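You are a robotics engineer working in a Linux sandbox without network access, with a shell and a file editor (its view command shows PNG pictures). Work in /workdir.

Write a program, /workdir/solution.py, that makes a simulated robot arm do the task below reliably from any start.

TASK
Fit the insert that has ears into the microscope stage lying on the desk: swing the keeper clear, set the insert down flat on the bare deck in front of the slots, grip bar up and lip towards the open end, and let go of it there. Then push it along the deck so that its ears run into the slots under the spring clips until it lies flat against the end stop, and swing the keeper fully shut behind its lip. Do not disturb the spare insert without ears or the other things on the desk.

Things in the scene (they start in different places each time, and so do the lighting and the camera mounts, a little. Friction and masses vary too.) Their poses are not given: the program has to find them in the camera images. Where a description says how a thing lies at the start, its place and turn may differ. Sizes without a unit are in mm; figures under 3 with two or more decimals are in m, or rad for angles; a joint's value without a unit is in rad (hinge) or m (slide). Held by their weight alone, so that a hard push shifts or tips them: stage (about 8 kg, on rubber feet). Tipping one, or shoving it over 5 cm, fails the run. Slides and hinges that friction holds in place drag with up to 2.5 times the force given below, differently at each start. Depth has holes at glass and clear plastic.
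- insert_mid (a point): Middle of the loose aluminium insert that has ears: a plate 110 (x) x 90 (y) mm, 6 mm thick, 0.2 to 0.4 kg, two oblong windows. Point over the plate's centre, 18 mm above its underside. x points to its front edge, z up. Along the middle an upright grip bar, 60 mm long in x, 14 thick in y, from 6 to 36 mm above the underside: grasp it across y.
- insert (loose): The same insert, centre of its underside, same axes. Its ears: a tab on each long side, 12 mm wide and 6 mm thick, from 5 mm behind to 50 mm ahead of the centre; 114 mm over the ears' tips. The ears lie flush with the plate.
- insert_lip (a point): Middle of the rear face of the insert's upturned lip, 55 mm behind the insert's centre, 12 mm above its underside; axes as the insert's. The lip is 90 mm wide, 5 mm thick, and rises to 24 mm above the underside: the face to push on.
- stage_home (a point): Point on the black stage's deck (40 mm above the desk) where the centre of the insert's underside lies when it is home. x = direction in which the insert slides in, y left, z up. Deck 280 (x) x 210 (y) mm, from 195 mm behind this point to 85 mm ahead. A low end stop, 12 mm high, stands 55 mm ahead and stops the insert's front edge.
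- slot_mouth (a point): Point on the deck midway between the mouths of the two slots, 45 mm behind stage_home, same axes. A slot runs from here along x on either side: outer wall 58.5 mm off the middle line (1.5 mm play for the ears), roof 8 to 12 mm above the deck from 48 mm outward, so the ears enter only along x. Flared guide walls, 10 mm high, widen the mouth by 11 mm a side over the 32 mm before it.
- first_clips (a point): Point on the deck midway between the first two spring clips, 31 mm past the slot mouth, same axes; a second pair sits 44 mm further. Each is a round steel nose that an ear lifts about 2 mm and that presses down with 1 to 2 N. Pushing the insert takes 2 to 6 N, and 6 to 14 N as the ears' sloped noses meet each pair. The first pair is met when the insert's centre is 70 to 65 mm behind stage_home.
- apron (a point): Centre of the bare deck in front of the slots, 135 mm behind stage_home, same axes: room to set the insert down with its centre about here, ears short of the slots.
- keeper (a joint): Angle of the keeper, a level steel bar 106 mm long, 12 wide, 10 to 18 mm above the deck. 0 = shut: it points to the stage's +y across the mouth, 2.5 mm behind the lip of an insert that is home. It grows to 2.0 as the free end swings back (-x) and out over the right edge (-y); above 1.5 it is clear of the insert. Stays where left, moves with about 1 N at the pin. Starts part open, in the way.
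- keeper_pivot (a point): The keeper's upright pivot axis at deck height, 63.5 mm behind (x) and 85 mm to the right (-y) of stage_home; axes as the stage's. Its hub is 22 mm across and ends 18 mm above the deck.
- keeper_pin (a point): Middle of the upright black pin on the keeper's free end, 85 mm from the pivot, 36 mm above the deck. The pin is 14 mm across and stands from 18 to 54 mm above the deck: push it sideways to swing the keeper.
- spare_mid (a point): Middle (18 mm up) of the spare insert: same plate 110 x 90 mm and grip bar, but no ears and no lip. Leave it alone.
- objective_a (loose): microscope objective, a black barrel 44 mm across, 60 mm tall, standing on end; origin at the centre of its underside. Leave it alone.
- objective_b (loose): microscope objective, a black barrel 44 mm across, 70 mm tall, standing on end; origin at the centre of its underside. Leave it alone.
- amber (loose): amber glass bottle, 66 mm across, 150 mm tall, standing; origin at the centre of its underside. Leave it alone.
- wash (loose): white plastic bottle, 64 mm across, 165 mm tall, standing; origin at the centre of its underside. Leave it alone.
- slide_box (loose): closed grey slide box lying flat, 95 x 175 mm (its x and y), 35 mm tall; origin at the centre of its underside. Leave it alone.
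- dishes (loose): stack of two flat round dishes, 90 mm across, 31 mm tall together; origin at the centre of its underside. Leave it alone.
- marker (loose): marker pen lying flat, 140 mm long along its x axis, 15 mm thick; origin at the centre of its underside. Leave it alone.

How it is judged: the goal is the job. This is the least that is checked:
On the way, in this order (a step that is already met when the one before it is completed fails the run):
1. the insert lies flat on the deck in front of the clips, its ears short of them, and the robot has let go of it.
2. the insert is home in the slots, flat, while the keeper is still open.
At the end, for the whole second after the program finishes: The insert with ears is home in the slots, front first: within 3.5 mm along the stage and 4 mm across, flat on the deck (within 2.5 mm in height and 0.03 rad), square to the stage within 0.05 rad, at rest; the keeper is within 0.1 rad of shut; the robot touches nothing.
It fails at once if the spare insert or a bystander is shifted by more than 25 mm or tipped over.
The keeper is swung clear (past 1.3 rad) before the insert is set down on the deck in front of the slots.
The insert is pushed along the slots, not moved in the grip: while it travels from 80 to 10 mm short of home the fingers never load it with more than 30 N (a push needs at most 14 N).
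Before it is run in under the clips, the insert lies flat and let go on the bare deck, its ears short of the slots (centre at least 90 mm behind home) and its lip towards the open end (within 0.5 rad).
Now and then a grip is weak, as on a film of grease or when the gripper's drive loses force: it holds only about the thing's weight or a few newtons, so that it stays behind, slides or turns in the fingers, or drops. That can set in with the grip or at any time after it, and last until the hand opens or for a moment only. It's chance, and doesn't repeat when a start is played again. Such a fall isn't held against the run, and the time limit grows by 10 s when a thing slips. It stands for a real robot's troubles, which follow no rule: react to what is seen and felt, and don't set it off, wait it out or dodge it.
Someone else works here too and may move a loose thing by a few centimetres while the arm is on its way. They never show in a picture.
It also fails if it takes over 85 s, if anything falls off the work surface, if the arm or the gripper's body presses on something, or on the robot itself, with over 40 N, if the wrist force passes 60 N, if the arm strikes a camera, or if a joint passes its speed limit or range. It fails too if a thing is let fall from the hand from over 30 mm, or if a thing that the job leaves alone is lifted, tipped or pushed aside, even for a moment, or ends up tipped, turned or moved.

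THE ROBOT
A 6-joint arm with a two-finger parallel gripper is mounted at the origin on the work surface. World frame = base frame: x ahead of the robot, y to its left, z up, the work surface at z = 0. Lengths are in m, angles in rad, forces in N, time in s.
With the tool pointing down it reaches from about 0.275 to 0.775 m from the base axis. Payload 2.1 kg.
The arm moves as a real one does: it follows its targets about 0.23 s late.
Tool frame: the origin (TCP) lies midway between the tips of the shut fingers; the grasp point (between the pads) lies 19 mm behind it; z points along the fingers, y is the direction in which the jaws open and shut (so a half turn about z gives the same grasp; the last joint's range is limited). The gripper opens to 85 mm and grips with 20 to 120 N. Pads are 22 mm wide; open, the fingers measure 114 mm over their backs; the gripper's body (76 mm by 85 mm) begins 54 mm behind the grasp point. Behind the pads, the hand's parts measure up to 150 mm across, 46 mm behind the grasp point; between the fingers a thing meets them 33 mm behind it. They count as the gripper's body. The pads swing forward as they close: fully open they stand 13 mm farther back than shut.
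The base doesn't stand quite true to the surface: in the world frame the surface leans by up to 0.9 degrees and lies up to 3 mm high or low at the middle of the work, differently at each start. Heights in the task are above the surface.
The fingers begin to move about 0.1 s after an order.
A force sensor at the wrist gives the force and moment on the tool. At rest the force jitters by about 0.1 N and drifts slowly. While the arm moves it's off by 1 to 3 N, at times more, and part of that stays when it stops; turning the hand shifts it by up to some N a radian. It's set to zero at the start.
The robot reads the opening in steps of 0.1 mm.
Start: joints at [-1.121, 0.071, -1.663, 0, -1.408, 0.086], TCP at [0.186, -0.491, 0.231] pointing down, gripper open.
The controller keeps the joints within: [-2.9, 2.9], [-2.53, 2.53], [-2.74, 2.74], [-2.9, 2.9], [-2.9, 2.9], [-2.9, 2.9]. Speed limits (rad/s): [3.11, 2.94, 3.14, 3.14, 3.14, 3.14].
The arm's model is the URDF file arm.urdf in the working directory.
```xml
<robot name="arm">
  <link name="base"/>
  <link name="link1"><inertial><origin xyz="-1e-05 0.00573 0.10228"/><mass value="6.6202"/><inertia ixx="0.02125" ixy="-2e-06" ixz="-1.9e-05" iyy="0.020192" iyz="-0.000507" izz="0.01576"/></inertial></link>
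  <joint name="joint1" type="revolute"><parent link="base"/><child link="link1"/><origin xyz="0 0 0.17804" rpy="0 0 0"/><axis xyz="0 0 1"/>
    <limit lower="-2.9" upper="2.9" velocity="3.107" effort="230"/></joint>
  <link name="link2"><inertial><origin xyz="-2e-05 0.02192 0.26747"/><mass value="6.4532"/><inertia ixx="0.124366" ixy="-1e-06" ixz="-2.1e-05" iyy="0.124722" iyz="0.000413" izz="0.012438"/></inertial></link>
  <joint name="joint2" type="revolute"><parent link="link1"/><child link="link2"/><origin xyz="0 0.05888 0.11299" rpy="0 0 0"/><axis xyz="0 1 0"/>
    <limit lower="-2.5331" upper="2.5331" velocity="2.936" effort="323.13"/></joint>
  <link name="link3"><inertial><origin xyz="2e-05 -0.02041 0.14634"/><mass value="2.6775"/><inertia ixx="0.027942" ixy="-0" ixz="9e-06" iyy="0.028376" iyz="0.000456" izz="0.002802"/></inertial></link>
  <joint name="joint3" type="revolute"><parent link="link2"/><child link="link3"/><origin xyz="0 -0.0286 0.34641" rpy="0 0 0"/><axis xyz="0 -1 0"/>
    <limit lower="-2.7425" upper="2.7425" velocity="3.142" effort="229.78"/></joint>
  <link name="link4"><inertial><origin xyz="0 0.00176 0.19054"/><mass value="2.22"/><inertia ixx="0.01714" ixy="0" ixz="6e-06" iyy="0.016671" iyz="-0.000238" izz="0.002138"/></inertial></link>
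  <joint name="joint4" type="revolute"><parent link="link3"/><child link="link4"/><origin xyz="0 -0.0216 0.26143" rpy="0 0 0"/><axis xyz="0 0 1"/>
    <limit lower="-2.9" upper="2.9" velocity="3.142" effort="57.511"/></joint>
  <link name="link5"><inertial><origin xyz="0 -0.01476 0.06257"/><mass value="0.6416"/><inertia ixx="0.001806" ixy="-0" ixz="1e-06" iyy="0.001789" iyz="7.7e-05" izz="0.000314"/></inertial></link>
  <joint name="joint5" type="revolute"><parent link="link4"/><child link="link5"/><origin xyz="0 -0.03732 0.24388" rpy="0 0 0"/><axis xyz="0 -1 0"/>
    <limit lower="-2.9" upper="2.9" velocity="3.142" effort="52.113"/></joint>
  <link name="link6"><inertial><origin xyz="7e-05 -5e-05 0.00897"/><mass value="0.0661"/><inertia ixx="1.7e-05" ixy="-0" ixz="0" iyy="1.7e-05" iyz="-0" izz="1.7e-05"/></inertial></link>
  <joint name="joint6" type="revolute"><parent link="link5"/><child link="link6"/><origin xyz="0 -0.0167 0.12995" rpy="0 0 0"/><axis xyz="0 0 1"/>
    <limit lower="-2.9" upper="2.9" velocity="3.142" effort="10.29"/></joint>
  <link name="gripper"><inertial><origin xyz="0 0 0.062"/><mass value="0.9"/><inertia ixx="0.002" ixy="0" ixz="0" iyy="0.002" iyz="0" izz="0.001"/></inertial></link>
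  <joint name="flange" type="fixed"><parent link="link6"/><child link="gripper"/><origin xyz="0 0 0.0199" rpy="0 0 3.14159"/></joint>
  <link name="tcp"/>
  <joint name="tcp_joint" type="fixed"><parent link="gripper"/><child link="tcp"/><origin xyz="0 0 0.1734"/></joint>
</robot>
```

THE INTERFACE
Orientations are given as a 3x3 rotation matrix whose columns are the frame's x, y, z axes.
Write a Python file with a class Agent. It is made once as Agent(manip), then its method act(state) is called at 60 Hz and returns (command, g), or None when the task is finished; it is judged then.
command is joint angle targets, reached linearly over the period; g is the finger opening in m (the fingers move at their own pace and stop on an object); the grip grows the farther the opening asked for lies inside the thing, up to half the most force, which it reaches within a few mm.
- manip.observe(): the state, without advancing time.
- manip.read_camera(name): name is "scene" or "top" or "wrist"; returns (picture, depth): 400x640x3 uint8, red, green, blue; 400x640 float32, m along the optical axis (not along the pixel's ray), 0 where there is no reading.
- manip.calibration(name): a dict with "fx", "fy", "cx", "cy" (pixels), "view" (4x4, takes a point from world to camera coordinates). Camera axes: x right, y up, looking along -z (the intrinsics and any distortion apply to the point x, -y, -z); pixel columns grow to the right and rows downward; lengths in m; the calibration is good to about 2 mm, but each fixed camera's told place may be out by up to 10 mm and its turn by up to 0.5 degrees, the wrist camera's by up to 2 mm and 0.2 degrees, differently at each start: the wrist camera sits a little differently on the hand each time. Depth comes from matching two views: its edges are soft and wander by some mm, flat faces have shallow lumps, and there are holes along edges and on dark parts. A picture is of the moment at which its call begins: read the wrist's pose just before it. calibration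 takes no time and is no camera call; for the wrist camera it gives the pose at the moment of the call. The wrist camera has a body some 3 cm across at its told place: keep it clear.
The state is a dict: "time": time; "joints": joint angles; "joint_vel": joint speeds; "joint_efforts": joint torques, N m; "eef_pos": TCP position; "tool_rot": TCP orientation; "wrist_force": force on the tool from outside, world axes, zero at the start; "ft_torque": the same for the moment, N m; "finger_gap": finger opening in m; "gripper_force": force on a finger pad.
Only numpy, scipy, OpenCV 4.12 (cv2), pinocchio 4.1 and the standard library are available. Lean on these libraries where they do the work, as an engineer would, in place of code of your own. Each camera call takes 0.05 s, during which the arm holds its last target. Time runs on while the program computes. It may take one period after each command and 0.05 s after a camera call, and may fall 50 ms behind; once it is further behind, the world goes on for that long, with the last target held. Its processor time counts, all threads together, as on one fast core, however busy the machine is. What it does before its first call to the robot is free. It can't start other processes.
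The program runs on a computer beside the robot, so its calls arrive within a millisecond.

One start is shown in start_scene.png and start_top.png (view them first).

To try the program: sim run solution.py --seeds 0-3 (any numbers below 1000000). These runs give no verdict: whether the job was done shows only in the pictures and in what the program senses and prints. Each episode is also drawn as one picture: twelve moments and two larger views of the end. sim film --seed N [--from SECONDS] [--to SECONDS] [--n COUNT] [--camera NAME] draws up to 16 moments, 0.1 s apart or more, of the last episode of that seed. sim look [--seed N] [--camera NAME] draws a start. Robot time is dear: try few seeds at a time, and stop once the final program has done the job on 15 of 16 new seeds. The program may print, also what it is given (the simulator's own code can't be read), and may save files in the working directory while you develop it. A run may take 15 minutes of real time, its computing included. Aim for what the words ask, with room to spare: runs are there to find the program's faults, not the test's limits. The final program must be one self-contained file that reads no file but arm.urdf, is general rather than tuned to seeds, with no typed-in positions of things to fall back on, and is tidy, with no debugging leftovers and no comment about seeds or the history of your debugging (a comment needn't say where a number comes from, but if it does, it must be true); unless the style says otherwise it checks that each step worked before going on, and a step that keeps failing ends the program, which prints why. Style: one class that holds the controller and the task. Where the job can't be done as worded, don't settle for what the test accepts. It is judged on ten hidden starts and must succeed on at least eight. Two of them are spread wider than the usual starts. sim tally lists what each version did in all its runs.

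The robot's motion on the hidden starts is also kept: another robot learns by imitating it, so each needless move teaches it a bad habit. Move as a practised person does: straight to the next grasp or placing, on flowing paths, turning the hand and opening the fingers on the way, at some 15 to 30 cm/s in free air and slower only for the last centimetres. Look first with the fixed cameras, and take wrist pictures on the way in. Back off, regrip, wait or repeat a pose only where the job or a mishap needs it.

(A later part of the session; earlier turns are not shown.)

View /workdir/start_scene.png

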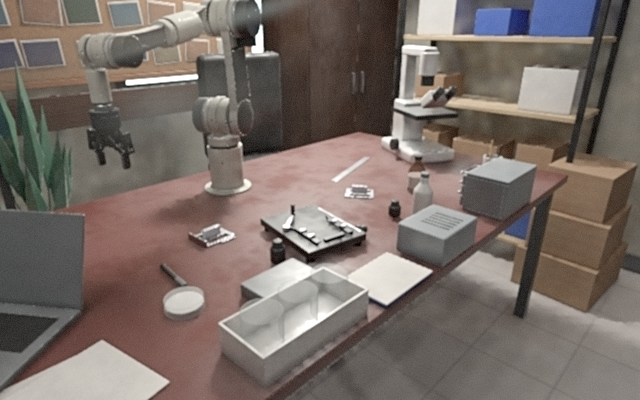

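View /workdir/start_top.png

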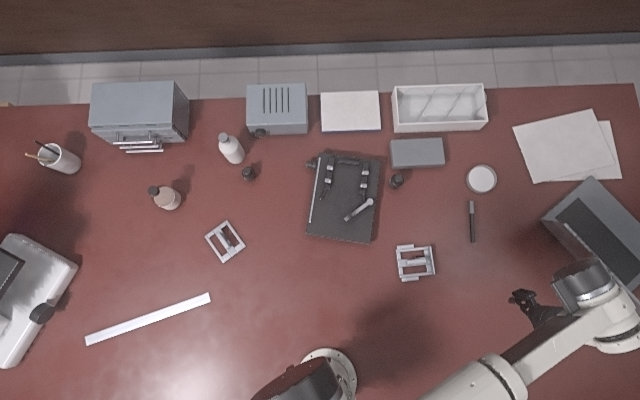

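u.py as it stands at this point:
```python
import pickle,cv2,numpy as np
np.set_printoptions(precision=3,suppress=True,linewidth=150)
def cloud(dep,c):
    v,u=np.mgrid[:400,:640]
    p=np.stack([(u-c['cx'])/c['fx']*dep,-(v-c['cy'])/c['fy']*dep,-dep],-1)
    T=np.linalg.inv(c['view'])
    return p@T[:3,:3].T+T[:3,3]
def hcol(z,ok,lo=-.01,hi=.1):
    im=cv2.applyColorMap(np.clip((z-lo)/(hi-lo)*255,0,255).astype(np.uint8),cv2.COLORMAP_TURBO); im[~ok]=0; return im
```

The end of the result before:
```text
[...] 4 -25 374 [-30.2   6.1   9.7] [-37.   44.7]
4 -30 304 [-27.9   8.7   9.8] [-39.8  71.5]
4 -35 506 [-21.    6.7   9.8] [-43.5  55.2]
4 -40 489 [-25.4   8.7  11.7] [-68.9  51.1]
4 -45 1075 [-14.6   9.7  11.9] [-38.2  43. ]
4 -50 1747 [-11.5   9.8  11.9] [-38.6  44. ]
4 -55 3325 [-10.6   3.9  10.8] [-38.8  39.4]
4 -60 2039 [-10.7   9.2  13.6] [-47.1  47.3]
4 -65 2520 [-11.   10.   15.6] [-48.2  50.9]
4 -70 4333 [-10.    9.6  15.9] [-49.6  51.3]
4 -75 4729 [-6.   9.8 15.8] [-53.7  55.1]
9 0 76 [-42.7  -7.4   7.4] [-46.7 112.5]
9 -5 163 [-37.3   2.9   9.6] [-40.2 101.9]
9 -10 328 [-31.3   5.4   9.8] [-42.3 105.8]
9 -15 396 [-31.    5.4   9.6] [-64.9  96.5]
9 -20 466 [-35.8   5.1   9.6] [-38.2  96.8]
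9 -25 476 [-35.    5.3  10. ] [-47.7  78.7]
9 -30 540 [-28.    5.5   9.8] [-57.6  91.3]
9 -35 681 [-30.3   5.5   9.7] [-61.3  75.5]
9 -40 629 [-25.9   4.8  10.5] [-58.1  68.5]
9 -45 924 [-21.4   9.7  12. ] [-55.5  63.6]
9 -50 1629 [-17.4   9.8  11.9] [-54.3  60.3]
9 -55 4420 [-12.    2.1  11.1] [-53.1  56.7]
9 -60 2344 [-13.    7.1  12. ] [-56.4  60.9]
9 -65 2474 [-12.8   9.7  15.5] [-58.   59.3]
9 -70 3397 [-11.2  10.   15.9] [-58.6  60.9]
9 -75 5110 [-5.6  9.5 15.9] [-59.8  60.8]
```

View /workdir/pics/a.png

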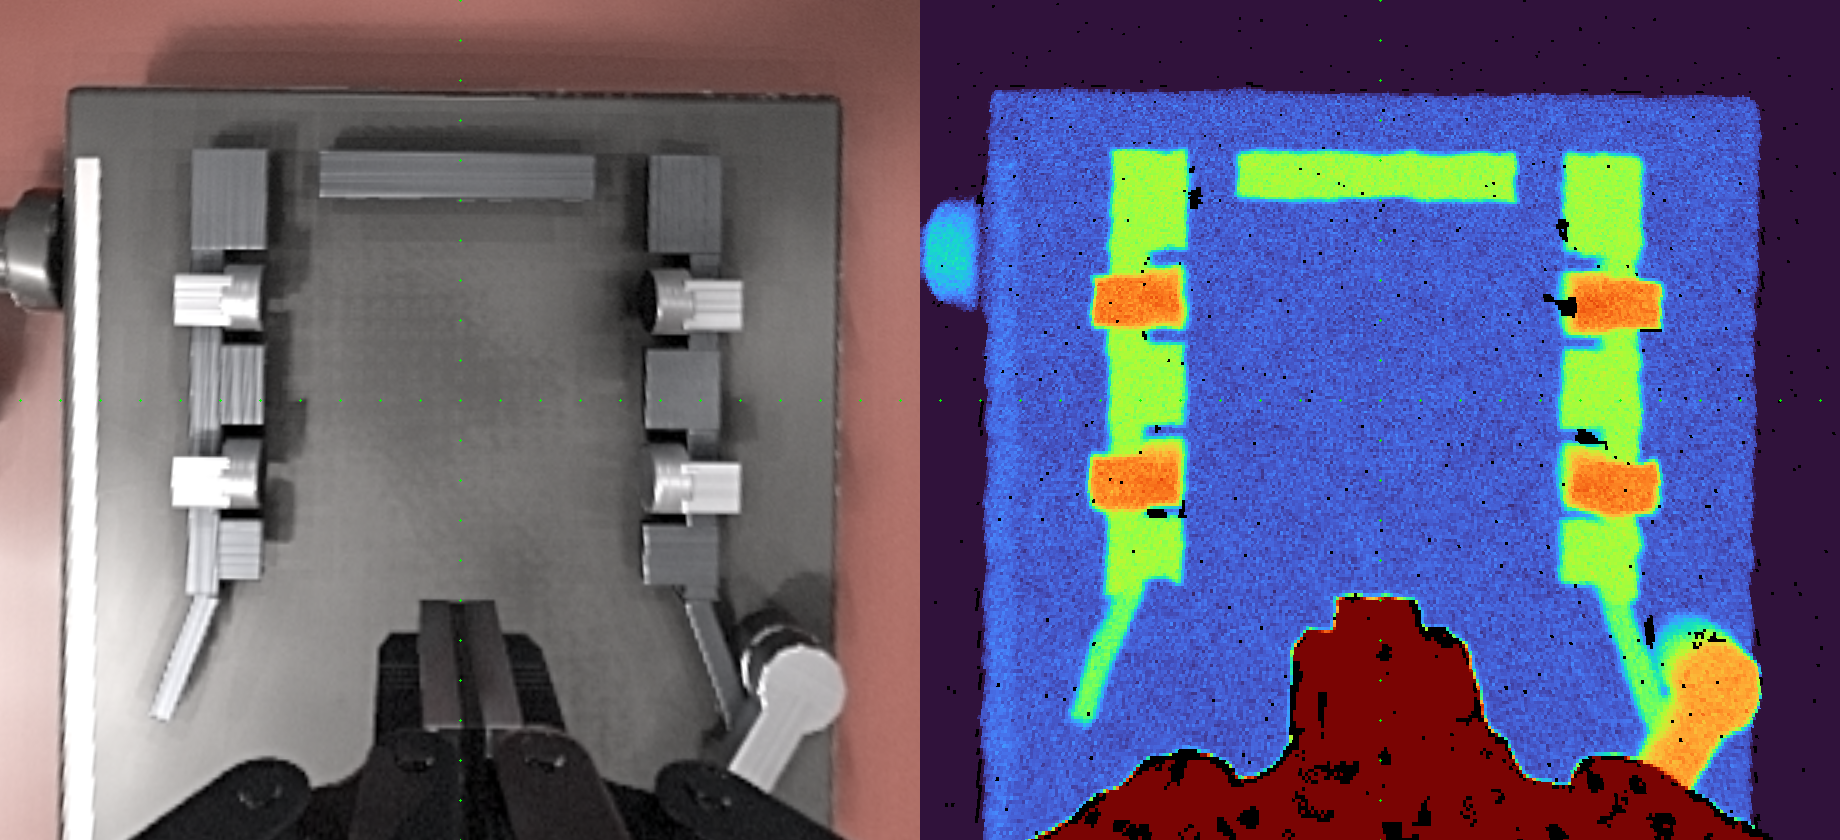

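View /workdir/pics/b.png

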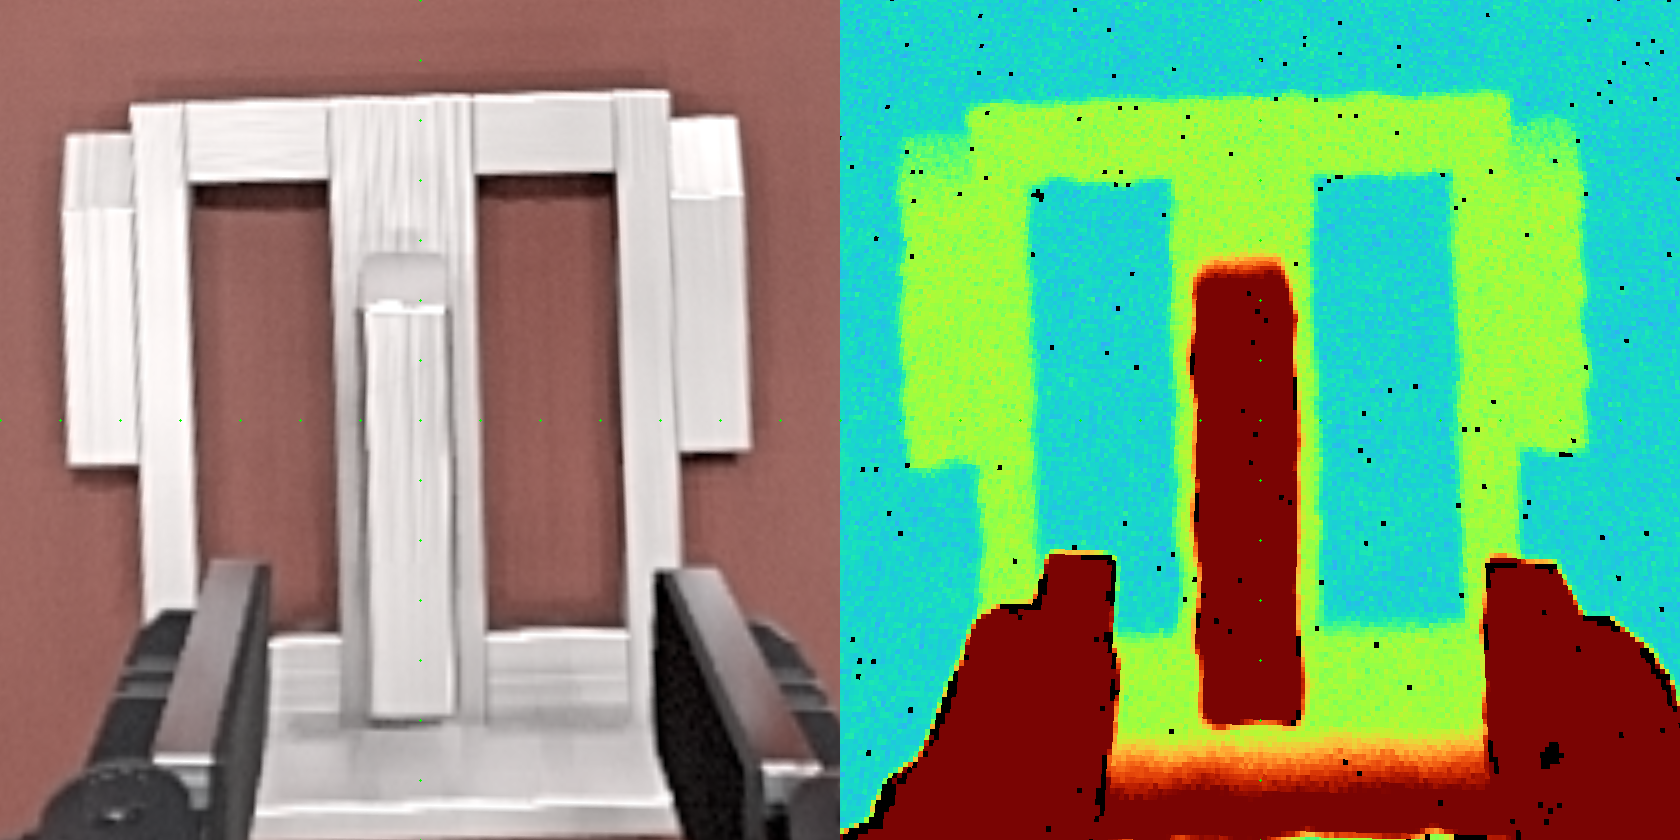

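```bash
cd /workdir; cat > solution.py <<'E'
"""Fit the insert with ears into the microscope stage and shut the keeper behind it.

The top camera gives a first idea of where things are. Wrist pictures taken on the way keep
the poses of the stage, the keeper and the insert up to date by fitting box models to depth.
Each step is a generator that moves an aim point one period at a time; the arm follows a
running mean of that point, which rounds the corners of the path.

Frames are 4x4 matrices. The "hand" frame is the tool frame turned z up, so that it lines up
with the frames of the stage and the insert. Its x axis points to the wrist camera.
"""
from collections import Counter, deque

import cv2
import numpy as np
import pinocchio as pin

DT = 1 / 60
FLIP = np.diag([1.0, -1.0, -1.0])


def boxes(middle, sides=()):
    """Boxes (x0, x1, y0, y1, z0, z1) in mm, `sides` mirrored in y -> corners [box, axis, 2] in m."""
    mirrored = [(x0, x1, -y1, -y0, z0, z1) for x0, x1, y0, y1, z0, z1 in sides]
    return np.array([*middle, *sides, *mirrored], float).reshape(-1, 3, 2) / 1000


# The insert's boxes reach below its underside, so that a fit cannot settle on that face.
GRIP_BAR, LIP = (-30, 30, -7, 7, -10, 36), (-55, -50, -45, 45, -10, 24)
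PLATE = [(-55, 55, -12, 12, -10, 6), (-55, -35, -45, 45, -10, 6), (42, 55, -45, 45, -10, 6)]
PLATE_SIDE, EAR = (-55, 55, 36, 45, -10, 6), (-5, 48, 36, 57, -10, 6)
INSERT = boxes([GRIP_BAR, LIP, *PLATE], [PLATE_SIDE, EAR])
BARE_INSERT = boxes([GRIP_BAR, *PLATE], [PLATE_SIDE])
STAGE = boxes([(-195, 85, -105, 105, -40, 0), (55, 67, -35, 35, -10, 12)],        # deck, end stop
              [(-45, 67, 48, 66.5, -10, 12),                                      # slot
               (-21, -7, 48, 71, -10, 19), (23, 37, 48, 71, -10, 19),             # clips
               (-56, -45, 60, 65, -10, 10), (-67, -56, 64, 69, -10, 10),          # guide wall
               (-78, -67, 68, 73, -10, 10)])
DECK_HEIGHT = 0.040
APRON_X = -0.135
PIVOT = np.array([-0.0635, -0.085])
PIN_RADIUS = 0.085
KEEPER_OPEN, KEEPER_CLEAR, KEEPER_SHUT = 1.72, 1.52, 0.06

# Heights of the TCP over the deck or over the insert's underside, and its distances along x.
OVER_PIN, AT_PIN = 0.072, 0.038
OVER_LIP, AT_LIP = 0.034, 0.005
HOVER, OVER_BAR, AT_BAR = 0.125, 0.060, 0.011
PIN_GAP = 0.018          # TCP to the pin's axis while the shut fingers push it
LIP_GAP = 0.066          # TCP to the insert's centre while the fingers push the lip
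OPENING = 0.040

FAST, BRISK, SLOW, CREEP = 0.27, 0.16, 0.09, 0.004   # m/s
TURN_RATE = 1.9                                      # rad/s
JOINT_LIMITS = np.array([2.88, 2.51, 2.72, 2.88, 2.88, 2.88])
WRIST_OFFSET = 0.0453    # sideways offset of the wrist from the plane of joint 1
LOOK_PERIOD = 0.25
KNOCK = 25.0             # N on the wrist that stop any move
TRIES = 4


def frame(x=0.0, y=0.0, z=0.0, yaw=0.0):
    return pin.SE3(pin.rpy.rpyToMatrix(0.0, 0.0, yaw), np.array([x, y, z], float)).homogeneous


def into(pose, points):
    """World points in the coordinates of a frame."""
    return (points - pose[:3, 3]) @ pose[:3, :3]


def out_of(pose, points):
    return points @ pose[:3, :3].T + pose[:3, 3]


def relative(base, pose):
    return np.linalg.inv(base) @ pose


def yaw_of(pose):
    return np.arctan2(pose[1, 0] - pose[0, 1], pose[0, 0] + pose[1, 1])


def tilt_of(pose):
    return np.arccos(min(pose[2, 2], 1.0))


def tilt_to(normal):
    """The shortest rotation that takes the z axis to a normal."""
    return pin.Quaternion.FromTwoVectors(np.array([0.0, 0.0, 1.0]), np.array(normal, float)).matrix()


def thin(points, count):
    return points[np.linspace(0, len(points) - 1, count).astype(int)] if len(points) > count else points


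def surface_distance(model, points):
    """Signed distance of points from a union of boxes, and the surface normals there."""
    offset = points[:, None] - model.mean(2)
    excess = np.abs(offset) - (model[..., 1] - model[..., 0]) / 2
    outside = np.maximum(excess, 0)
    deepest = np.maximum(np.maximum(excess[..., 0], excess[..., 1]), excess[..., 2])
    distance = np.sqrt(np.einsum("ijk,ijk->ij", outside, outside)) + np.minimum(deepest, 0)
    pick = np.arange(len(points)), distance.argmin(1)
    distance = distance[pick]
    normal = np.where(distance[:, None] > 0, outside[pick] / np.maximum(distance, 1e-9)[:, None],
                      excess[pick] == deepest[pick][:, None])
    return distance, normal * np.sign(offset[pick])


def fit_model(model, pose, points, reach, rounds=10):
    """Robust ICP. Directions that the points leave open stay as they are in `pose`."""
    damping = np.diag([3.0] * 3 + [0.01] * 3)
    for cutoff in [*np.geomspace(reach, 0.003, rounds - 2), 0.003, 0.003]:
        local = into(pose, points)
        distance, normal = surface_distance(model, local)
        jacobian = np.c_[normal, np.cross(local, normal)]
        weighted = jacobian.T * np.maximum(1 - (distance / cutoff) ** 2, 0) ** 2
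        pose = pose @ pin.exp6(np.linalg.solve(weighted @ jacobian + damping, weighted @ distance)).homogeneous
    return pose


def fit_plane(points, plane, bands):
    """Refine the plane z = a x + b y + c on the points within ever narrower bands of it."""
    terms = np.c_[points[:, :2], np.ones(len(points))]
    for band in bands:
        near = np.abs(points[:, 2] - terms @ plane) < band
        if near.sum() > 300:
            plane = np.linalg.lstsq(terms[near], points[near, 2], rcond=None)[0]
    return plane


def height_over(plane, points):
    return points[..., 2] - points[..., :2] @ plane[:2] - plane[2]


def top_height(model, x, y):
    """Height of a model's upper surface over points of its own x-y plane, -inf beside it."""
    return np.max([np.where((x > x0) & (x < x1) & (y > y0) & (y < y1), z1, -np.inf)
                   for (x0, x1), (y0, y1), (_, z1) in model], axis=0)


def top_samples(model, pitch, inset=0.002):
    """Points on a model's upper faces, away from their edges."""
    x, y = (g.ravel() for g in np.mgrid[-0.2025:0.1:pitch, -0.1125:0.11:pitch])
    z = top_height(model, x, y)
    keep = np.isfinite(z)
    for dx, dy in ((inset, 0), (-inset, 0), (0, inset), (0, -inset)):
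        keep &= top_height(model, x + dx, y + dy) == z
    return np.c_[x, y, z][keep]


class Setback(Exception):
    """A step did not work out; the text says why."""


class Agent:
    def __init__(self, manip):
        cv2.setNumThreads(1)
        self.manip = manip
        self.arm = pin.buildModelFromUrdf("arm.urdf")
        self.arm_data = self.arm.createData()
        self.tcp = self.arm.getFrameId("tcp")
        self.stage_samples = top_samples(STAGE, 0.010)
        self.insert_samples = top_samples(INSERT, 0.005)
        window = np.hanning(24)[1:-1]
        self.smoothing = window / window.sum()

        self.state = self.joints = self.aim = self.clock = None
        self.trail = deque(maxlen=len(self.smoothing))
        self.forces = deque(maxlen=3)
        self.opening = 0.0

        self.desk = self.stage = self.insert = self.keeper = None
        self.in_hand = None      # the insert in the hand frame while it is carried or pushed
        self.seen = dict(stage=-np.inf, keeper=-np.inf, insert=-np.inf)
        self.next_look = 0.0
        self.searching = False   # whether to look for the insert beyond where it is expected
        self.task = self.run()

    # ---------------------------------------------------------------- controller

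    def act(self, state):
        self.state = state
        if self.aim is None:
            self.joints = np.array(state["joints"], float)
            self.aim = np.zeros(6)
            self.halt()
            self.clock = self.now
        elif self.now >= self.next_look:
            self.look()
        self.forces.append(self.state["wrist_force"])
        periods = int(np.clip(round((self.now - self.clock) / DT), 1, 4))   # make up for a picture
        self.clock = self.now
        try:
            for _ in range(periods):
                next(self.task)
                self.trail.append(self.aim.copy())
        except StopIteration:
            return None
        return self.solve_joints(self.smoothing @ np.array(self.trail)), self.opening

    @property
    def now(self):
        return self.state["time"]

    @property
    def hand(self):
        return pin.SE3(self.state["tool_rot"] @ FLIP, np.array(self.state["eef_pos"], float)).homogeneous

    @property
    def force(self):
        return np.mean(self.forces, axis=0)

    def coordinates(self, pose):
        """Hand frame -> (x, y, z, tilt x, tilt y, yaw), with a yaw that the last joint can reach."""
        x, y = pose[:2, 3]
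        middle = np.arctan2(y, x) + np.arcsin(WRIST_OFFSET / np.hypot(x, y))
        bias = 0.06 * (self.aim[5] - middle)     # near a half turn, stay on the side already taken
        turn = (yaw_of(pose) - middle - bias + np.pi) % (2 * np.pi) - np.pi + bias
        tilt = pin.log3(tilt_to(pose[:3, 2]))
        return np.r_[pose[:3, 3], tilt[:2], middle + np.clip(turn, -JOINT_LIMITS[5], JOINT_LIMITS[5])]

    def solve_joints(self, target):
        rotation = pin.exp3(np.r_[target[3:5], 0.0]) @ pin.rpy.rpyToMatrix(np.pi, 0.0, target[5])
        for _ in range(3):
            jacobian = pin.computeFrameJacobian(self.arm, self.arm_data, self.joints, self.tcp,
                                                pin.LOCAL_WORLD_ALIGNED)
            tool = pin.updateFramePlacement(self.arm, self.arm_data, self.tcp)
            error = np.r_[target[:3] - tool.translation, pin.log3(rotation @ tool.rotation.T)]
            self.joints = self.joints + np.linalg.solve(jacobian.T @ jacobian + 1e-5 * np.eye(6),
                                                        jacobian.T @ error)
        return np.clip(self.joints, -JOINT_LIMITS, JOINT_LIMITS)

    def halt(self):
        """Stop where the hand is now."""
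        self.aim = self.coordinates(self.hand)
        self.trail.extend([self.aim.copy()] * self.trail.maxlen)

    def tick(self):
        """Let one period pass, watching for a knock and for an emptied grip."""
        yield
        if np.linalg.norm(self.force) > KNOCK:
            self.halt()
            raise Setback("the hand met something in its way")
        if self.in_hand is not None and self.state["finger_gap"] < 0.008:
            raise Setback("the insert slipped out of the fingers")

    def advance(self, pose, speed):
        """Move the aim one period's worth towards a hand frame; tell whether it is there."""
        rest = self.coordinates(pose) - self.aim
        duration = max(np.linalg.norm(rest[:3]) / speed, np.linalg.norm(rest[3:]) / TURN_RATE, DT)
        self.aim = self.aim + rest * DT / duration
        return duration == DT

    def glide(self, goal, speed):
        """Run the aim straight to goal(), a hand frame that may change as pictures come in."""
        arrived = False
        while not arrived:
            arrived = self.advance(goal(), speed)
            yield from self.tick()

    def wait(self, done, limit):
        end = self.now + limit
        while not done() and self.now < end:
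            yield from self.tick()

    def settle(self, within):
        yield from self.wait(lambda: np.linalg.norm(self.hand[:3, 3] - self.aim[:3]) < within, 1.5)

    def press(self, goal, direction, speed, threshold):
        """Run along `direction` to a contact expected at goal(), easing down to a creep, and
        stop when the force against the hand has risen by `threshold`."""
        def remaining(position):
            return (goal()[:3, 3] - position) @ direction

        unloaded = self.force
        while remaining(self.hand[:3, 3]) > -0.005:
            beyond = goal()
            left = remaining(self.aim[:3])
            beyond[:3, 3] += direction * max(0.001 - left, 0)
            self.advance(beyond, np.clip(left / 0.4, CREEP, speed))
            yield from self.tick()
            if remaining(self.hand[:3, 3]) < 0.005 and (unloaded - self.force) @ direction > threshold:
                break
        self.halt()

    def rise_to(self, height, speed):
        """Lift the hand straight up to at least a height over the deck."""
        spot = into(self.stage, self.aim[:3])
        for _ in range(int(max(height - spot[2], 0) / (speed * DT))):
            self.aim[:3] += self.stage[:3, 2] * speed * DT
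            yield from self.tick()

    # ---------------------------------------------------------------- perception

    def read_points(self, name, stride):
        """A camera's depth as an image of world points, the depth itself and the calibration."""
        camera = self.manip.calibration(name)
        depth = self.manip.read_camera(name)[1]
        self.state = self.manip.observe()
        row, column = np.ogrid[:depth.shape[0]:stride, :depth.shape[1]:stride]
        depth = np.ascontiguousarray(depth[::stride, ::stride])
        local = np.dstack([(column - camera["cx"]) / camera["fx"] * depth,
                           (camera["cy"] - row) / camera["fy"] * depth, -depth])
        return out_of(np.linalg.inv(camera["view"]), local), depth, camera

    def on_desk(self, x, y, yaw, height=0.0):
        pose = frame(x, y, self.desk @ [x, y, 1] + height, yaw)
        pose[:3, :3] = tilt_to([-self.desk[0], -self.desk[1], 1]) @ pose[:3, :3]
        return pose

    def top_view(self):
        """Points (x, y, height over the desk) within the arm's reach, from the top camera."""
        shots = [self.read_points("top", 1) for _ in range(2)]
        points = np.vstack([cloud[depth > 0] for cloud, depth, _ in shots])
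        points = points[(points[:, 0] > 0.1) & (points[:, 0] < 0.85) & (np.abs(points[:, 1]) < 0.65)]
        plane = fit_plane(thin(points, 6000), np.zeros(3), (0.03, 0.012, 0.006, 0.004))
        points[:, 2] = height_over(plane, points)
        return points

    @staticmethod
    def match_heights(points, model, base, margin, cell, yaws, count):
        """The `count` best places (x, y, yaw, rms misfit) for a model, lying `base` over the desk."""
        corner = points[:, :2].min(0)
        index = np.round((points[:, :2] - corner) / cell).astype(int)
        shape = index.max(0) + 1
        flat = np.ravel_multi_index(index.T, shape)
        total, hits = (cv2.GaussianBlur(np.bincount(flat, w, shape.prod()).reshape(shape).astype(np.float32),
                                        (0, 0), 0.5) for w in (points[:, 2], None))
        heights = np.clip(total / np.maximum(hits, 1e-3), -0.005, base + model[:, 2].max() + 0.004)

        low, high = model[:, :2, 0].min(0) - margin, model[:, :2, 1].max(0) + margin
        radius = int(np.linalg.norm(np.maximum(-low, high)) / cell) + 1
        size = (2 * radius + 1,) * 2
        x, y = (np.indices(4 * np.array(size)) - 4 * radius - 1.5) * cell / 4
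        layers = np.dstack([np.maximum(top_height(model, x, y) + base, 0),
                            (x > low[0]) & (x < high[0]) & (y > low[1]) & (y < high[1])]).astype(np.float32)
        layers = cv2.resize(cv2.GaussianBlur(layers, (0, 0), 4.5), size, interpolation=cv2.INTER_AREA)
        misfit = []
        for yaw in yaws:
            turned = cv2.warpAffine(layers, cv2.getRotationMatrix2D((radius, radius), np.degrees(yaw), 1), size)
            template, mask = cv2.split(turned)
            misfit.append((cv2.filter2D(heights ** 2, -1, mask) - 2 * cv2.filter2D(heights, -1, template * mask)
                           + (template ** 2 * mask).sum()) / mask.sum())
        misfit, places, apart = np.array(misfit), [], int(0.06 / cell)
        for _ in range(count):
            k, i, j = np.unravel_index(misfit.argmin(), misfit.shape)
            places.append((*(corner + cell * np.array([i, j])), yaws[k], np.sqrt(abs(misfit[k, i, j]))))
            misfit[:, max(i - apart, 0):i + apart, max(j - apart, 0):j + apart] = np.inf
        return places

    def survey(self):
        """First poses of everything from the top camera; the desk's plane from the wrist camera."""
        cloud, depth, _ = self.read_points("wrist", 4)
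        self.desk = fit_plane(cloud[depth > 0], np.zeros(3), (0.025, 0.008, 0.003))
        points = self.top_view()
        (x, y, yaw, misfit), = self.match_heights(points, STAGE, DECK_HEIGHT, 0.016, 0.008,
                                                  np.arange(48) * np.pi / 24, 1)
        if misfit > 0.012:
            raise Setback("the top camera shows no stage")
        stage = frame(x, y, DECK_HEIGHT, yaw)
        near = points[(np.linalg.norm(into(stage, points) - STAGE[0].mean(1), axis=1) < 0.2)
                      & (points[:, 2] > 0.02)]
        stage = fit_model(STAGE, stage, thin(near, 2000), 0.012)
        self.keeper = self.keeper_angle(into(stage, near))
        if self.keeper is None:
            raise Setback("the top camera shows no keeper")
        self.stage = self.on_desk(*stage[:2, 3], yaw_of(stage), DECK_HEIGHT)
        self.spot_insert(points)

    def spot_insert(self, points):
        """Of the plates with a grip bar in the top view, take the one with a lip."""
        best = 0.0035
        for x, y, yaw, misfit in self.match_heights(points, BARE_INSERT, 0.0, 0.0, 0.004,
                                                    np.arange(24) * np.pi / 24, 3):
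            if misfit > 0.006:
                break
            local = into(frame(x, y, 0, yaw), points)
            ends = local[(np.abs(np.abs(local[:, 0]) - 0.0525) < 0.006) & (np.abs(local[:, 1]) < 0.04)]
            rear, front = ends[ends[:, 0] < 0, 2], ends[ends[:, 0] > 0, 2]
            if min(len(rear), len(front)) < 20:
                continue
            lip = np.percentile(rear, 70) - np.percentile(front, 70)
            if abs(lip) > best:
                best = abs(lip)
                self.insert = self.on_desk(x, y, yaw if lip > 0 else yaw + np.pi)

    @staticmethod
    def keeper_angle(points):
        """Direction of the keeper's bar from points in the stage frame; None if it is hidden."""
        arm = points[:, :2] - PIVOT
        radius, angle = np.linalg.norm(arm, axis=1), np.arctan2(-arm[:, 0], arm[:, 1])
        bar = ((radius > 0.034) & (radius < 0.072) & (angle > -0.2) & (angle < 2.2)
               & (points[:, 2] > 0.010) & (points[:, 2] < 0.021) & (points[:, 1] > -0.115))
        radius, angle = radius[bar], angle[bar]
        trials = np.arange(0, 2.0, 0.02)
        members = np.abs(angle - trials[:, None]) * radius < 0.007
        on_bar = members[members.sum(1).argmax()]
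        if on_bar.sum() < 20 or np.ptp(radius[on_bar]) < 0.02:
            return None
        return np.median(angle[np.abs(angle - np.median(angle[on_bar])) * radius < 0.009])

    def look(self):
        """Take a wrist picture and update whatever it shows well enough."""
        hand, taken, stride = self.hand, self.now, 2
        reach = self.state["finger_gap"] / 2 + 0.03
        cloud, depth, camera = self.read_points("wrist", stride)
        self.next_look = taken + LOOK_PERIOD

        x, y, z = np.moveaxis(into(hand, cloud), 2, 0)
        gripper = (depth > 0) & (np.abs(x) < 0.05) & (np.abs(y) < 0.085) & (
            (z > 0.04) | ((np.abs(x) < 0.015) & (np.abs(y) < reach) & (z > -0.002)))
        square = np.ones((3, 3), np.uint8)
        step = cv2.dilate(depth, square) - cv2.erode(np.where(depth > 0, depth, np.float32(9)), square)
        valid = (depth > 0) & (step < 0.015) & (cv2.dilate(gripper.astype(np.uint8), square, iterations=2) == 0)

        def agreement(samples, pose):
            """Shares of a model's samples that the depth confirms, and that it looks through."""
            p = out_of(camera["view"] @ pose, samples)
            u = np.round((camera["cx"] - camera["fx"] * p[:, 0] / p[:, 2]) / stride).astype(int)
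            v = np.round((camera["cy"] + camera["fy"] * p[:, 1] / p[:, 2]) / stride).astype(int)
            inside = (p[:, 2] < 0) & (u >= 0) & (u < depth.shape[1]) & (v >= 0) & (v < depth.shape[0])
            u, v, p = u[inside], v[inside], p[inside]
            error = (depth[v, u] + p[:, 2])[valid[v, u]]
            return (np.abs(error) < 0.004).sum() / len(samples), (error > 0.004).sum() / len(samples)

        desk = fit_plane(thin(cloud[valid], 2500), self.desk, (0.008, 0.003))
        raised = valid & (height_over(desk, cloud) > 0.003)
        if self.in_hand is not None:
            self.insert = hand @ self.in_hand

        local = into(self.stage, cloud)
        by_stage = raised & np.all(np.abs(local - STAGE[0].mean(1))[..., :2] < (0.170, 0.135), axis=2)
        if by_stage.sum() > 2500:
            flat = by_stage & (np.abs(local[..., 2]) < 0.003)
            inner = flat & (cv2.erode(flat.astype(np.uint8), square, iterations=2) > 0)
            edges = by_stage & ~inner & (np.abs(local[..., 2]) < 0.022)
            known = self.seen["stage"] > 0
            stage = fit_model(STAGE, self.stage, np.vstack([thin(cloud[inner], 300), thin(cloud[edges], 900)]),
                              0.006 if known else 0.03, 6 if known else 12)
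            confirmed, refuted = agreement(self.stage_samples, stage)
            if confirmed > 0.45 and refuted < 0.03:
                self.stage, self.desk, self.seen["stage"] = stage, desk, taken
                local = into(stage, cloud)
            angle = self.keeper_angle(local[by_stage]) if self.seen["stage"] > 0 else None
            if angle is not None:
                self.keeper, self.seen["keeper"] = angle, taken

        if self.insert is not None:
            loose = raised & (np.linalg.norm(cloud - self.insert[:3, 3], axis=2)
                              < (0.2 if self.searching else 0.1))
            loose[loose & by_stage] = ~self.part_of_stage(local[loose & by_stage])
            insert = self.find_insert(cloud, loose, agreement)
            if insert is not None:
                self.insert, self.seen["insert"] = insert, taken
                if self.in_hand is not None:
                    self.in_hand = relative(hand, insert)

    def part_of_stage(self, points):
        """Which points, given in the stage frame, lie on the stage or its keeper."""
        grown = STAGE + np.array([[-0.003, 0.003], [-0.003, 0.003], [0, 0.003]])
        x, y, z = points.T
        across, along, _ = into(frame(*PIVOT, 0, self.keeper), points).T
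        return ((z < top_height(grown, x, y)) | (np.hypot(across, along) < 0.015)
                | ((np.abs(across) < 0.010) & (along > 0) & (along < 0.1) & (z < 0.058)))

    def find_insert(self, cloud, loose, agreement):
        """Fit the insert where it is expected; failing that, and if searching, to nearby blobs."""
        def judged(pose):
            confirmed, refuted = agreement(self.insert_samples, pose)
            return confirmed if confirmed > 0.35 and refuted < 0.08 * confirmed else 0

        near = cloud[loose]
        near = near[np.linalg.norm(near - self.insert[:3, 3], axis=1) < 0.1]
        if len(near) > 100:
            pose = fit_model(INSERT, self.insert, thin(near, 700), 0.02)
            if judged(pose):
                return pose
        if not self.searching:
            return None

        count, labels, stats, _ = cv2.connectedComponentsWithStats(
            cv2.dilate(loose.astype(np.uint8), np.ones((3, 3), np.uint8)))
        blobs = [cloud[loose & (labels == k)] for k in range(1, count) if stats[k, cv2.CC_STAT_AREA] > 400]
        blobs.sort(key=lambda blob: np.linalg.norm(blob.mean(0) - self.insert[:3, 3]))
        for blob in blobs[:2]:
            few = thin(blob, 200)
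            start = frame(*few.mean(0))
            normal = np.linalg.svd(few - few.mean(0), full_matrices=False)[2][2]
            start[:3, :3] = tilt_to(normal * np.sign(normal[2]))
            poses = [fit_model(INSERT, start @ frame(0, 0, -0.012, yaw), few, 0.04, 8)
                     for yaw in np.arange(8) * np.pi / 4]
            pose = min(poses, key=lambda p: np.minimum(np.abs(surface_distance(INSERT, into(p, few))[0]), 0.004).sum())
            pose = fit_model(INSERT, pose, thin(blob, 700), 0.012)
            if judged(pose):
                return pose
        return None

    def confirm(self, thing, since):
        """Make sure that a thing has been seen since a time, waiting for a picture if need be."""
        yield from self.wait(lambda: self.seen[thing] >= since, 1.0)
        if self.seen[thing] < since:
            raise Setback(f"the wrist camera does not find the {thing}")

    # ---------------------------------------------------------------- task

    def on_stage(self, x, y, z):
        return self.stage @ frame(x, y, z)

    def by_pin(self, angle, lead, height):
        """Hand frame `lead` from the keeper's pin along its circle, in the sense of opening."""
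        x, y, _ = out_of(frame(*PIVOT, 0, angle), np.array([-lead, PIN_RADIUS, 0]))
        return self.on_stage(x, y, height)

    def insert_place(self):
        """Where the insert is believed to be: "home", "deck" (fit to be pushed) or "elsewhere"."""
        if self.insert is None:
            return "elsewhere"
        pose = relative(self.stage, self.insert)
        (x, y, z), yaw = pose[:3, 3], yaw_of(pose)
        if abs(z) > 0.003 or tilt_of(pose) > 0.04 or abs(y) > 0.008 or abs(yaw) > 0.12 or x < -0.165:
            return "elsewhere"
        return "home" if x > -0.002 else "deck"

    def next_step(self):
        place = self.insert_place()
        if place == "home":
            return self.shut_keeper if self.keeper > KEEPER_SHUT else None
        if self.keeper < KEEPER_CLEAR:
            return self.open_keeper
        return self.push_home if place == "deck" else self.place_insert

    def run(self):
        try:
            self.survey()
        except Setback as reason:
            print(f"Giving up: {reason}.")
            return
        tries = Counter()
        while (step := self.next_step()) is not None:
            tries[step] += 1
            if tries[step] > TRIES:
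                print(f"Giving up: {step.__name__} did not work in {TRIES} tries.")
                return
            try:
                yield from step()
            except Setback as reason:
                print(f"{self.now:.1f} s, {step.__name__}: {reason}.")
                yield from self.recover()
        print(f"Done after {self.now:.1f} s: the insert is home and the keeper is shut.")

    def recover(self):
        """Unload the hand after a setback and let the pictures catch up with what happened."""
        if self.in_hand is not None and self.state["finger_gap"] < 0.008:
            self.in_hand = None
            self.opening = OPENING
            self.insert = self.on_desk(*self.insert[:2, 3], yaw_of(self.insert))
        for _ in range(30):
            yield

    def swing(self, start, end, lead, speed):
        """Lead the fingers along the pin's circle from one keeper angle to another."""
        for angle in np.linspace(start, end, int(abs(end - start) * PIN_RADIUS / (speed * DT)) + 2):
            self.advance(self.by_pin(angle, lead, AT_PIN), FAST)
            yield from self.tick()

    def open_keeper(self):
        self.opening = 0.0
        yield from self.rise_to(OVER_PIN, BRISK)
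        started = self.now
        yield from self.glide(lambda: self.by_pin(self.keeper, -PIN_GAP - 0.010, OVER_PIN + 0.025), FAST)
        yield from self.confirm("keeper", started)
        yield from self.glide(lambda: self.by_pin(self.keeper, -PIN_GAP - 0.010, AT_PIN), BRISK)
        yield from self.swing(self.keeper - 0.11, KEEPER_OPEN, -PIN_GAP, 0.11)
        swung = self.now
        yield from self.glide(lambda: self.by_pin(KEEPER_OPEN, -PIN_GAP - 0.004, OVER_PIN + 0.015), 0.11)
        yield from self.confirm("keeper", swung + 0.3)

    def place_insert(self):
        yield from self.grasp_insert()
        yield from self.carry_insert()
        self.in_hand, self.opening = None, OPENING
        yield from self.wait(lambda: self.state["finger_gap"] > 0.018, 1.0)
        released = self.now
        yield from self.glide(lambda: self.insert @ frame(z=OVER_LIP + 0.004), SLOW)
        yield from self.confirm("insert", released)

    def grasp_insert(self):
        def over(height):
            return lambda: self.insert @ frame(z=height)

        self.opening = OPENING
        if self.insert is None:
            self.spot_insert(self.top_view())
            if self.insert is None:
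                raise Setback("the top camera shows no insert with a lip")
        yield from self.rise_to(OVER_PIN, BRISK)
        yield from self.glide(over(HOVER), FAST)
        self.searching = True
        yield from self.confirm("insert", self.now - 0.3)
        yield from self.glide(over(OVER_BAR), BRISK)
        self.searching = False
        yield from self.glide(over(AT_BAR), SLOW)
        self.next_look = np.inf
        yield from self.settle(0.004)
        self.opening = 0.0
        yield from self.wait(lambda: self.state["gripper_force"] > 30, 0.8)
        self.in_hand, self.next_look = frame(z=-AT_BAR), self.now + 0.1

    def carry_insert(self):
        def holding(x, y, z):
            return self.on_stage(x, y, z) @ np.linalg.inv(self.in_hand)

        start = into(self.stage, self.insert[:3, 3])
        route = np.linspace(start[:2], (APRON_X, 0), 30)
        pin_spot = into(self.stage, self.by_pin(self.keeper, 0, 0)[:3, 3])[:2]
        height = 0.070 if np.linalg.norm(route - pin_spot, axis=1).min() < 0.093 else 0.045
        yield from self.rise_to(height + AT_BAR, BRISK)
        yield from self.glide(lambda: holding(APRON_X, 0, height), FAST)
        yield from self.glide(lambda: holding(APRON_X, 0, 0.030), BRISK)
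        yield from self.press(lambda: holding(APRON_X, 0, 0), -self.stage[:3, 2], SLOW, 5.0)

    def push_home(self):
        def behind(height):
            return lambda: self.on_stage(into(self.stage, self.insert[:3, 3])[0] - LIP_GAP - 0.012, 0, height)

        self.opening = OPENING
        yield from self.rise_to(OVER_LIP, SLOW)
        yield from self.glide(behind(OVER_LIP + 0.004), BRISK)
        yield from self.glide(behind(AT_LIP), SLOW)
        contact = into(self.stage, self.insert[:3, 3])[0] - LIP_GAP
        yield from self.glide(lambda: self.on_stage(contact + 0.018, 0, AT_LIP), 0.05)
        self.in_hand = frame(LIP_GAP, 0, -AT_LIP)
        yield from self.press(lambda: self.on_stage(-self.in_hand[0, 3], 0, AT_LIP), self.stage[:3, 0], 0.055, 12.0)
        self.insert, self.in_hand = self.hand @ self.in_hand, None
        pushed = self.now
        yield from self.glide(lambda: self.on_stage(-LIP_GAP - 0.010, 0, AT_LIP + 0.006), 0.06)
        yield from self.glide(lambda: self.on_stage(-LIP_GAP - 0.030, -0.015, OVER_PIN), BRISK)
        yield from self.confirm("insert", pushed)

    def shut_keeper(self):
        self.opening = 0.0
        yield from self.rise_to(OVER_PIN, BRISK)
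        yield from self.glide(lambda: self.by_pin(self.keeper, PIN_GAP + 0.010, OVER_PIN + 0.004), FAST * 0.8)
        yield from self.glide(lambda: self.by_pin(self.keeper, PIN_GAP + 0.010, AT_PIN), SLOW)
        yield from self.swing(self.keeper + 0.11, min(self.keeper, 0.35), PIN_GAP, 0.11)
        yield from self.press(lambda: self.by_pin(0, PIN_GAP, AT_PIN), self.stage[:3, 0], SLOW, 5.0)
        yield from self.glide(lambda: self.by_pin(0, PIN_GAP + 0.010, AT_PIN + 0.004), 0.06)
        yield from self.glide(lambda: self.by_pin(0, PIN_GAP + 0.020, OVER_PIN + 0.020), BRISK)
        yield from self.settle(0.005)
        yield from self.confirm("keeper", self.now - LOOK_PERIOD)
        yield from self.confirm("insert", self.now - LOOK_PERIOD)
E
cat > devtail.py <<'E'

import pickle as _p, time as _t, os as _o
_Base=Agent
class _M:
    def __init__(s,m): s.m=m; s.pics=[]
    def observe(s): return s.m.observe()
    def calibration(s,n): return s.m.calibration(n)
    def read_camera(s,n):
        st=s.m.observe(); c=s.m.calibration(n); r=s.m.read_camera(n); s.pics.append((n,st,c,r)); return r
class Agent(_Base):
    def __init__(s,m):
        super().__init__(_M(m)); s.log=[]; s.looks=[]
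    def look(s):
        pre={k:(v.copy() if hasattr(v,'copy') else v) for k,v in vars(s).items() if k in('desk','stage','insert','keeper','in_hand','seen','searching')}
        t=_t.process_time(); super().look(); dt=_t.process_time()-t
        s.looks.append((len(s.manip.pics)-1,pre,{k:(v.copy() if hasattr(v,'copy') else v) for k,v in vars(s).items() if k in pre},dt))
    def act(s,st):
        try: r=super().act(st)
        except Exception:
            import traceback; traceback.print_exc(); r=None
        g=s.task; names=[]
        while g is not None and hasattr(g,'gi_code'): names.append(g.gi_code.co_name); g=g.gi_yieldfrom
        s.log.append((s.state,s.aim.copy(),s.opening,'/'.join(n for n in names[1:] if n!='tick')))
        if r is None or st['time']>80:
            _p.dump((s.log,s.looks,s.manip.pics),open(f'data/run{_t.time():.3f}.pkl','wb')); return None
        return r
E
cat > go.sh <<'E'
#!/bin/bash
cat solution.py devtail.py > dev.py
for s in "$@"; do sim run dev.py --seeds $s-$s | grep -v '^1 run'; mv data/run*.pkl data/r$s.p; done
E
chmod +x go.sh
cat > off.py <<'E'
from u import *
from solution import *
import time
class M:
    def __init__(s,d): s.d=d; s.n=0
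    def observe(s): return s.d['st']
    def calibration(s,n): return s.d[n][1]
    def read_camera(s,n):
        if n=='top': s.n+=1; return s.d['top' if s.n%2 else 'top2'][0]
        return s.d[n][0]
for s in range(12):
    d=pickle.load(open(f'data/seed{s}.p','rb')); a=Agent(M(d)); t=time.time(); a.survey()
    print(s,a.stage[:3,3],round(yaw_of(a.stage),3),'k',round(a.keeper,2),a.insert[:3,3],round(yaw_of(a.insert),2),round(time.time()-t,2))
d=pickle.load(open(f'data/seed0.p','rb')); a=Agent(M(d)); a.survey()
log,pics=pickle.load(open('data/ex.p','rb'))
for st,c,r in pics:
    a.manip=M({'st':st,'wrist':(r,c)}); a.state=st; t=time.time(); a.look()
    print({k:int(v==st['time']) for k,v in a.seen.items()},a.stage[:3,3]*1e3,round(yaw_of(a.stage),4),a.stage[:2,2],'k',round(a.keeper,3),a.insert[:3,3]*1e3,round(yaw_of(a.insert),3),a.insert[:2,2],round(time.time()-t,3))
E
OMP_NUM_THREADS=1 python off.py
```

```text
0 [0.583 0.081 0.047] -0.28 k 1.07 [ 0.448 -0.254  0.003] 2.09 0.43
1 [ 0.565 -0.039  0.041] 0.25 k 0.75 [ 0.352 -0.254  0.003] 1.05 0.36
2 [ 0.617 -0.098  0.039] -0.235 k 1.05 [ 0.44  -0.358 -0.004] 3.01 0.37
3 [ 0.678 -0.024  0.042] 0.03 k 0.94 [ 0.384 -0.394 -0.005] 1.7 0.39
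4 [0.614 0.013 0.041] -0.252 k 0.75 [ 0.516 -0.386  0.002] -0.52 0.39
5 [ 0.654 -0.05   0.038] -0.131 k 0.54 [0.408 0.222 0.002] 2.36 0.4
6 [ 0.574 -0.095  0.044] -0.085 k 1.11 [0.492 0.254 0.007] 0.79 0.4
7 [0.568 0.1   0.044] -0.142 k 1.03 [ 0.372 -0.298 -0.003] 0.39 0.38
8 [0.638 0.056 0.04 ] 0.158 k 1.05 [0.468 0.234 0.001] -0.52 0.4
9 [0.61  0.047 0.037] 0.147 k 0.53 [ 0.5    0.29  -0.003] -1.57 0.42
10 [0.618 0.058 0.041] -0.172 k 0.7 [ 0.42  -0.246  0.   ] -0.26 0.4
11 [0.621 0.013 0.036] -0.25 k 1.1 [ 0.4    0.222 -0.005] -1.96 0.43
{'stage': 0, 'keeper': 0, 'insert': 1} [583.315  81.49   46.774] -0.2798 [-0.002 -0.011] k 1.074 [ 443.892 -255.178    1.997] 2.126 [-0.002 -0.01 ] 0.016
{'stage': 1, 'keeper': 1, 'insert': 1} [576.829  81.427  45.034] -0.2711 [-0.    -0.012] k 1.137 [ 441.863 -254.903    0.841] 2.129 [ 0.001 -0.013] 0.023
{'stage': 1, 'keeper': 1, 'insert': 1} [574.237  81.72   44.158] -0.2683 [ 0.001 -0.013] k 1.067 [ 441.091 -255.014    0.115] 2.133 [ 0.003 -0.012] 0.019
{'stage': 1, 'keeper': 1, 'insert': 0} [573.773  80.711  43.851] -0.2709 [ 0.002 -0.012] k 1.027 [ 441.091 -255.014    0.115] 2.133 [ 0.003 -0.012] 0.019
{'stage': 1, 'keeper': 0, 'insert': 0} [572.762  80.671  43.925] -0.2692 [ 0.003 -0.013] k 1.027 [ 441.091 -255.014    0.115] 2.133 [ 0.003 -0.012] 0.016
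{'stage': 1, 'keeper': 0, 'insert': 1} [572.906  80.297  44.089] -0.2705 [ 0.003 -0.013] k 1.027 [ 441.483 -256.84     0.238] 2.134 [-0.001 -0.01 ] 0.017
{'stage': 0, 'keeper': 1, 'insert': 0} [572.906  80.297  44.089] -0.2705 [ 0.003 -0.013] k 1.047 [ 441.483 -256.84     0.238] 2.134 [-0.001 -0.01 ] 0.018
{'stage': 0, 'keeper': 0, 'insert': 1} [572.906  80.297  44.089] -0.2705 [ 0.003 -0.013] k 1.047 [ 442.968 -258.613    1.169] 2.133 [ 0.004 -0.008] 0.012
{'stage': 0, 'keeper': 0, 'insert': 1} [572.906  80.297  44.089] -0.2705 [ 0.003 -0.013] k 1.047 [ 444.684 -258.429    1.109] 2.13 [ 0.001 -0.007] 0.012
{'stage': 0, 'keeper': 0, 'insert': 1} [572.906  80.297  44.089] -0.2705 [ 0.003 -0.013] k 1.047 [ 444.93  -258.373    0.948] 2.136 [ 0.002 -0.008] 0.012
{'stage': 0, 'keeper': 0, 'insert': 1} [572.906  80.297  44.089] -0.2705 [ 0.003 -0.013] k 1.047 [ 442.307 -258.535    0.238] 2.136 [ 0.004 -0.011] 0.012
```

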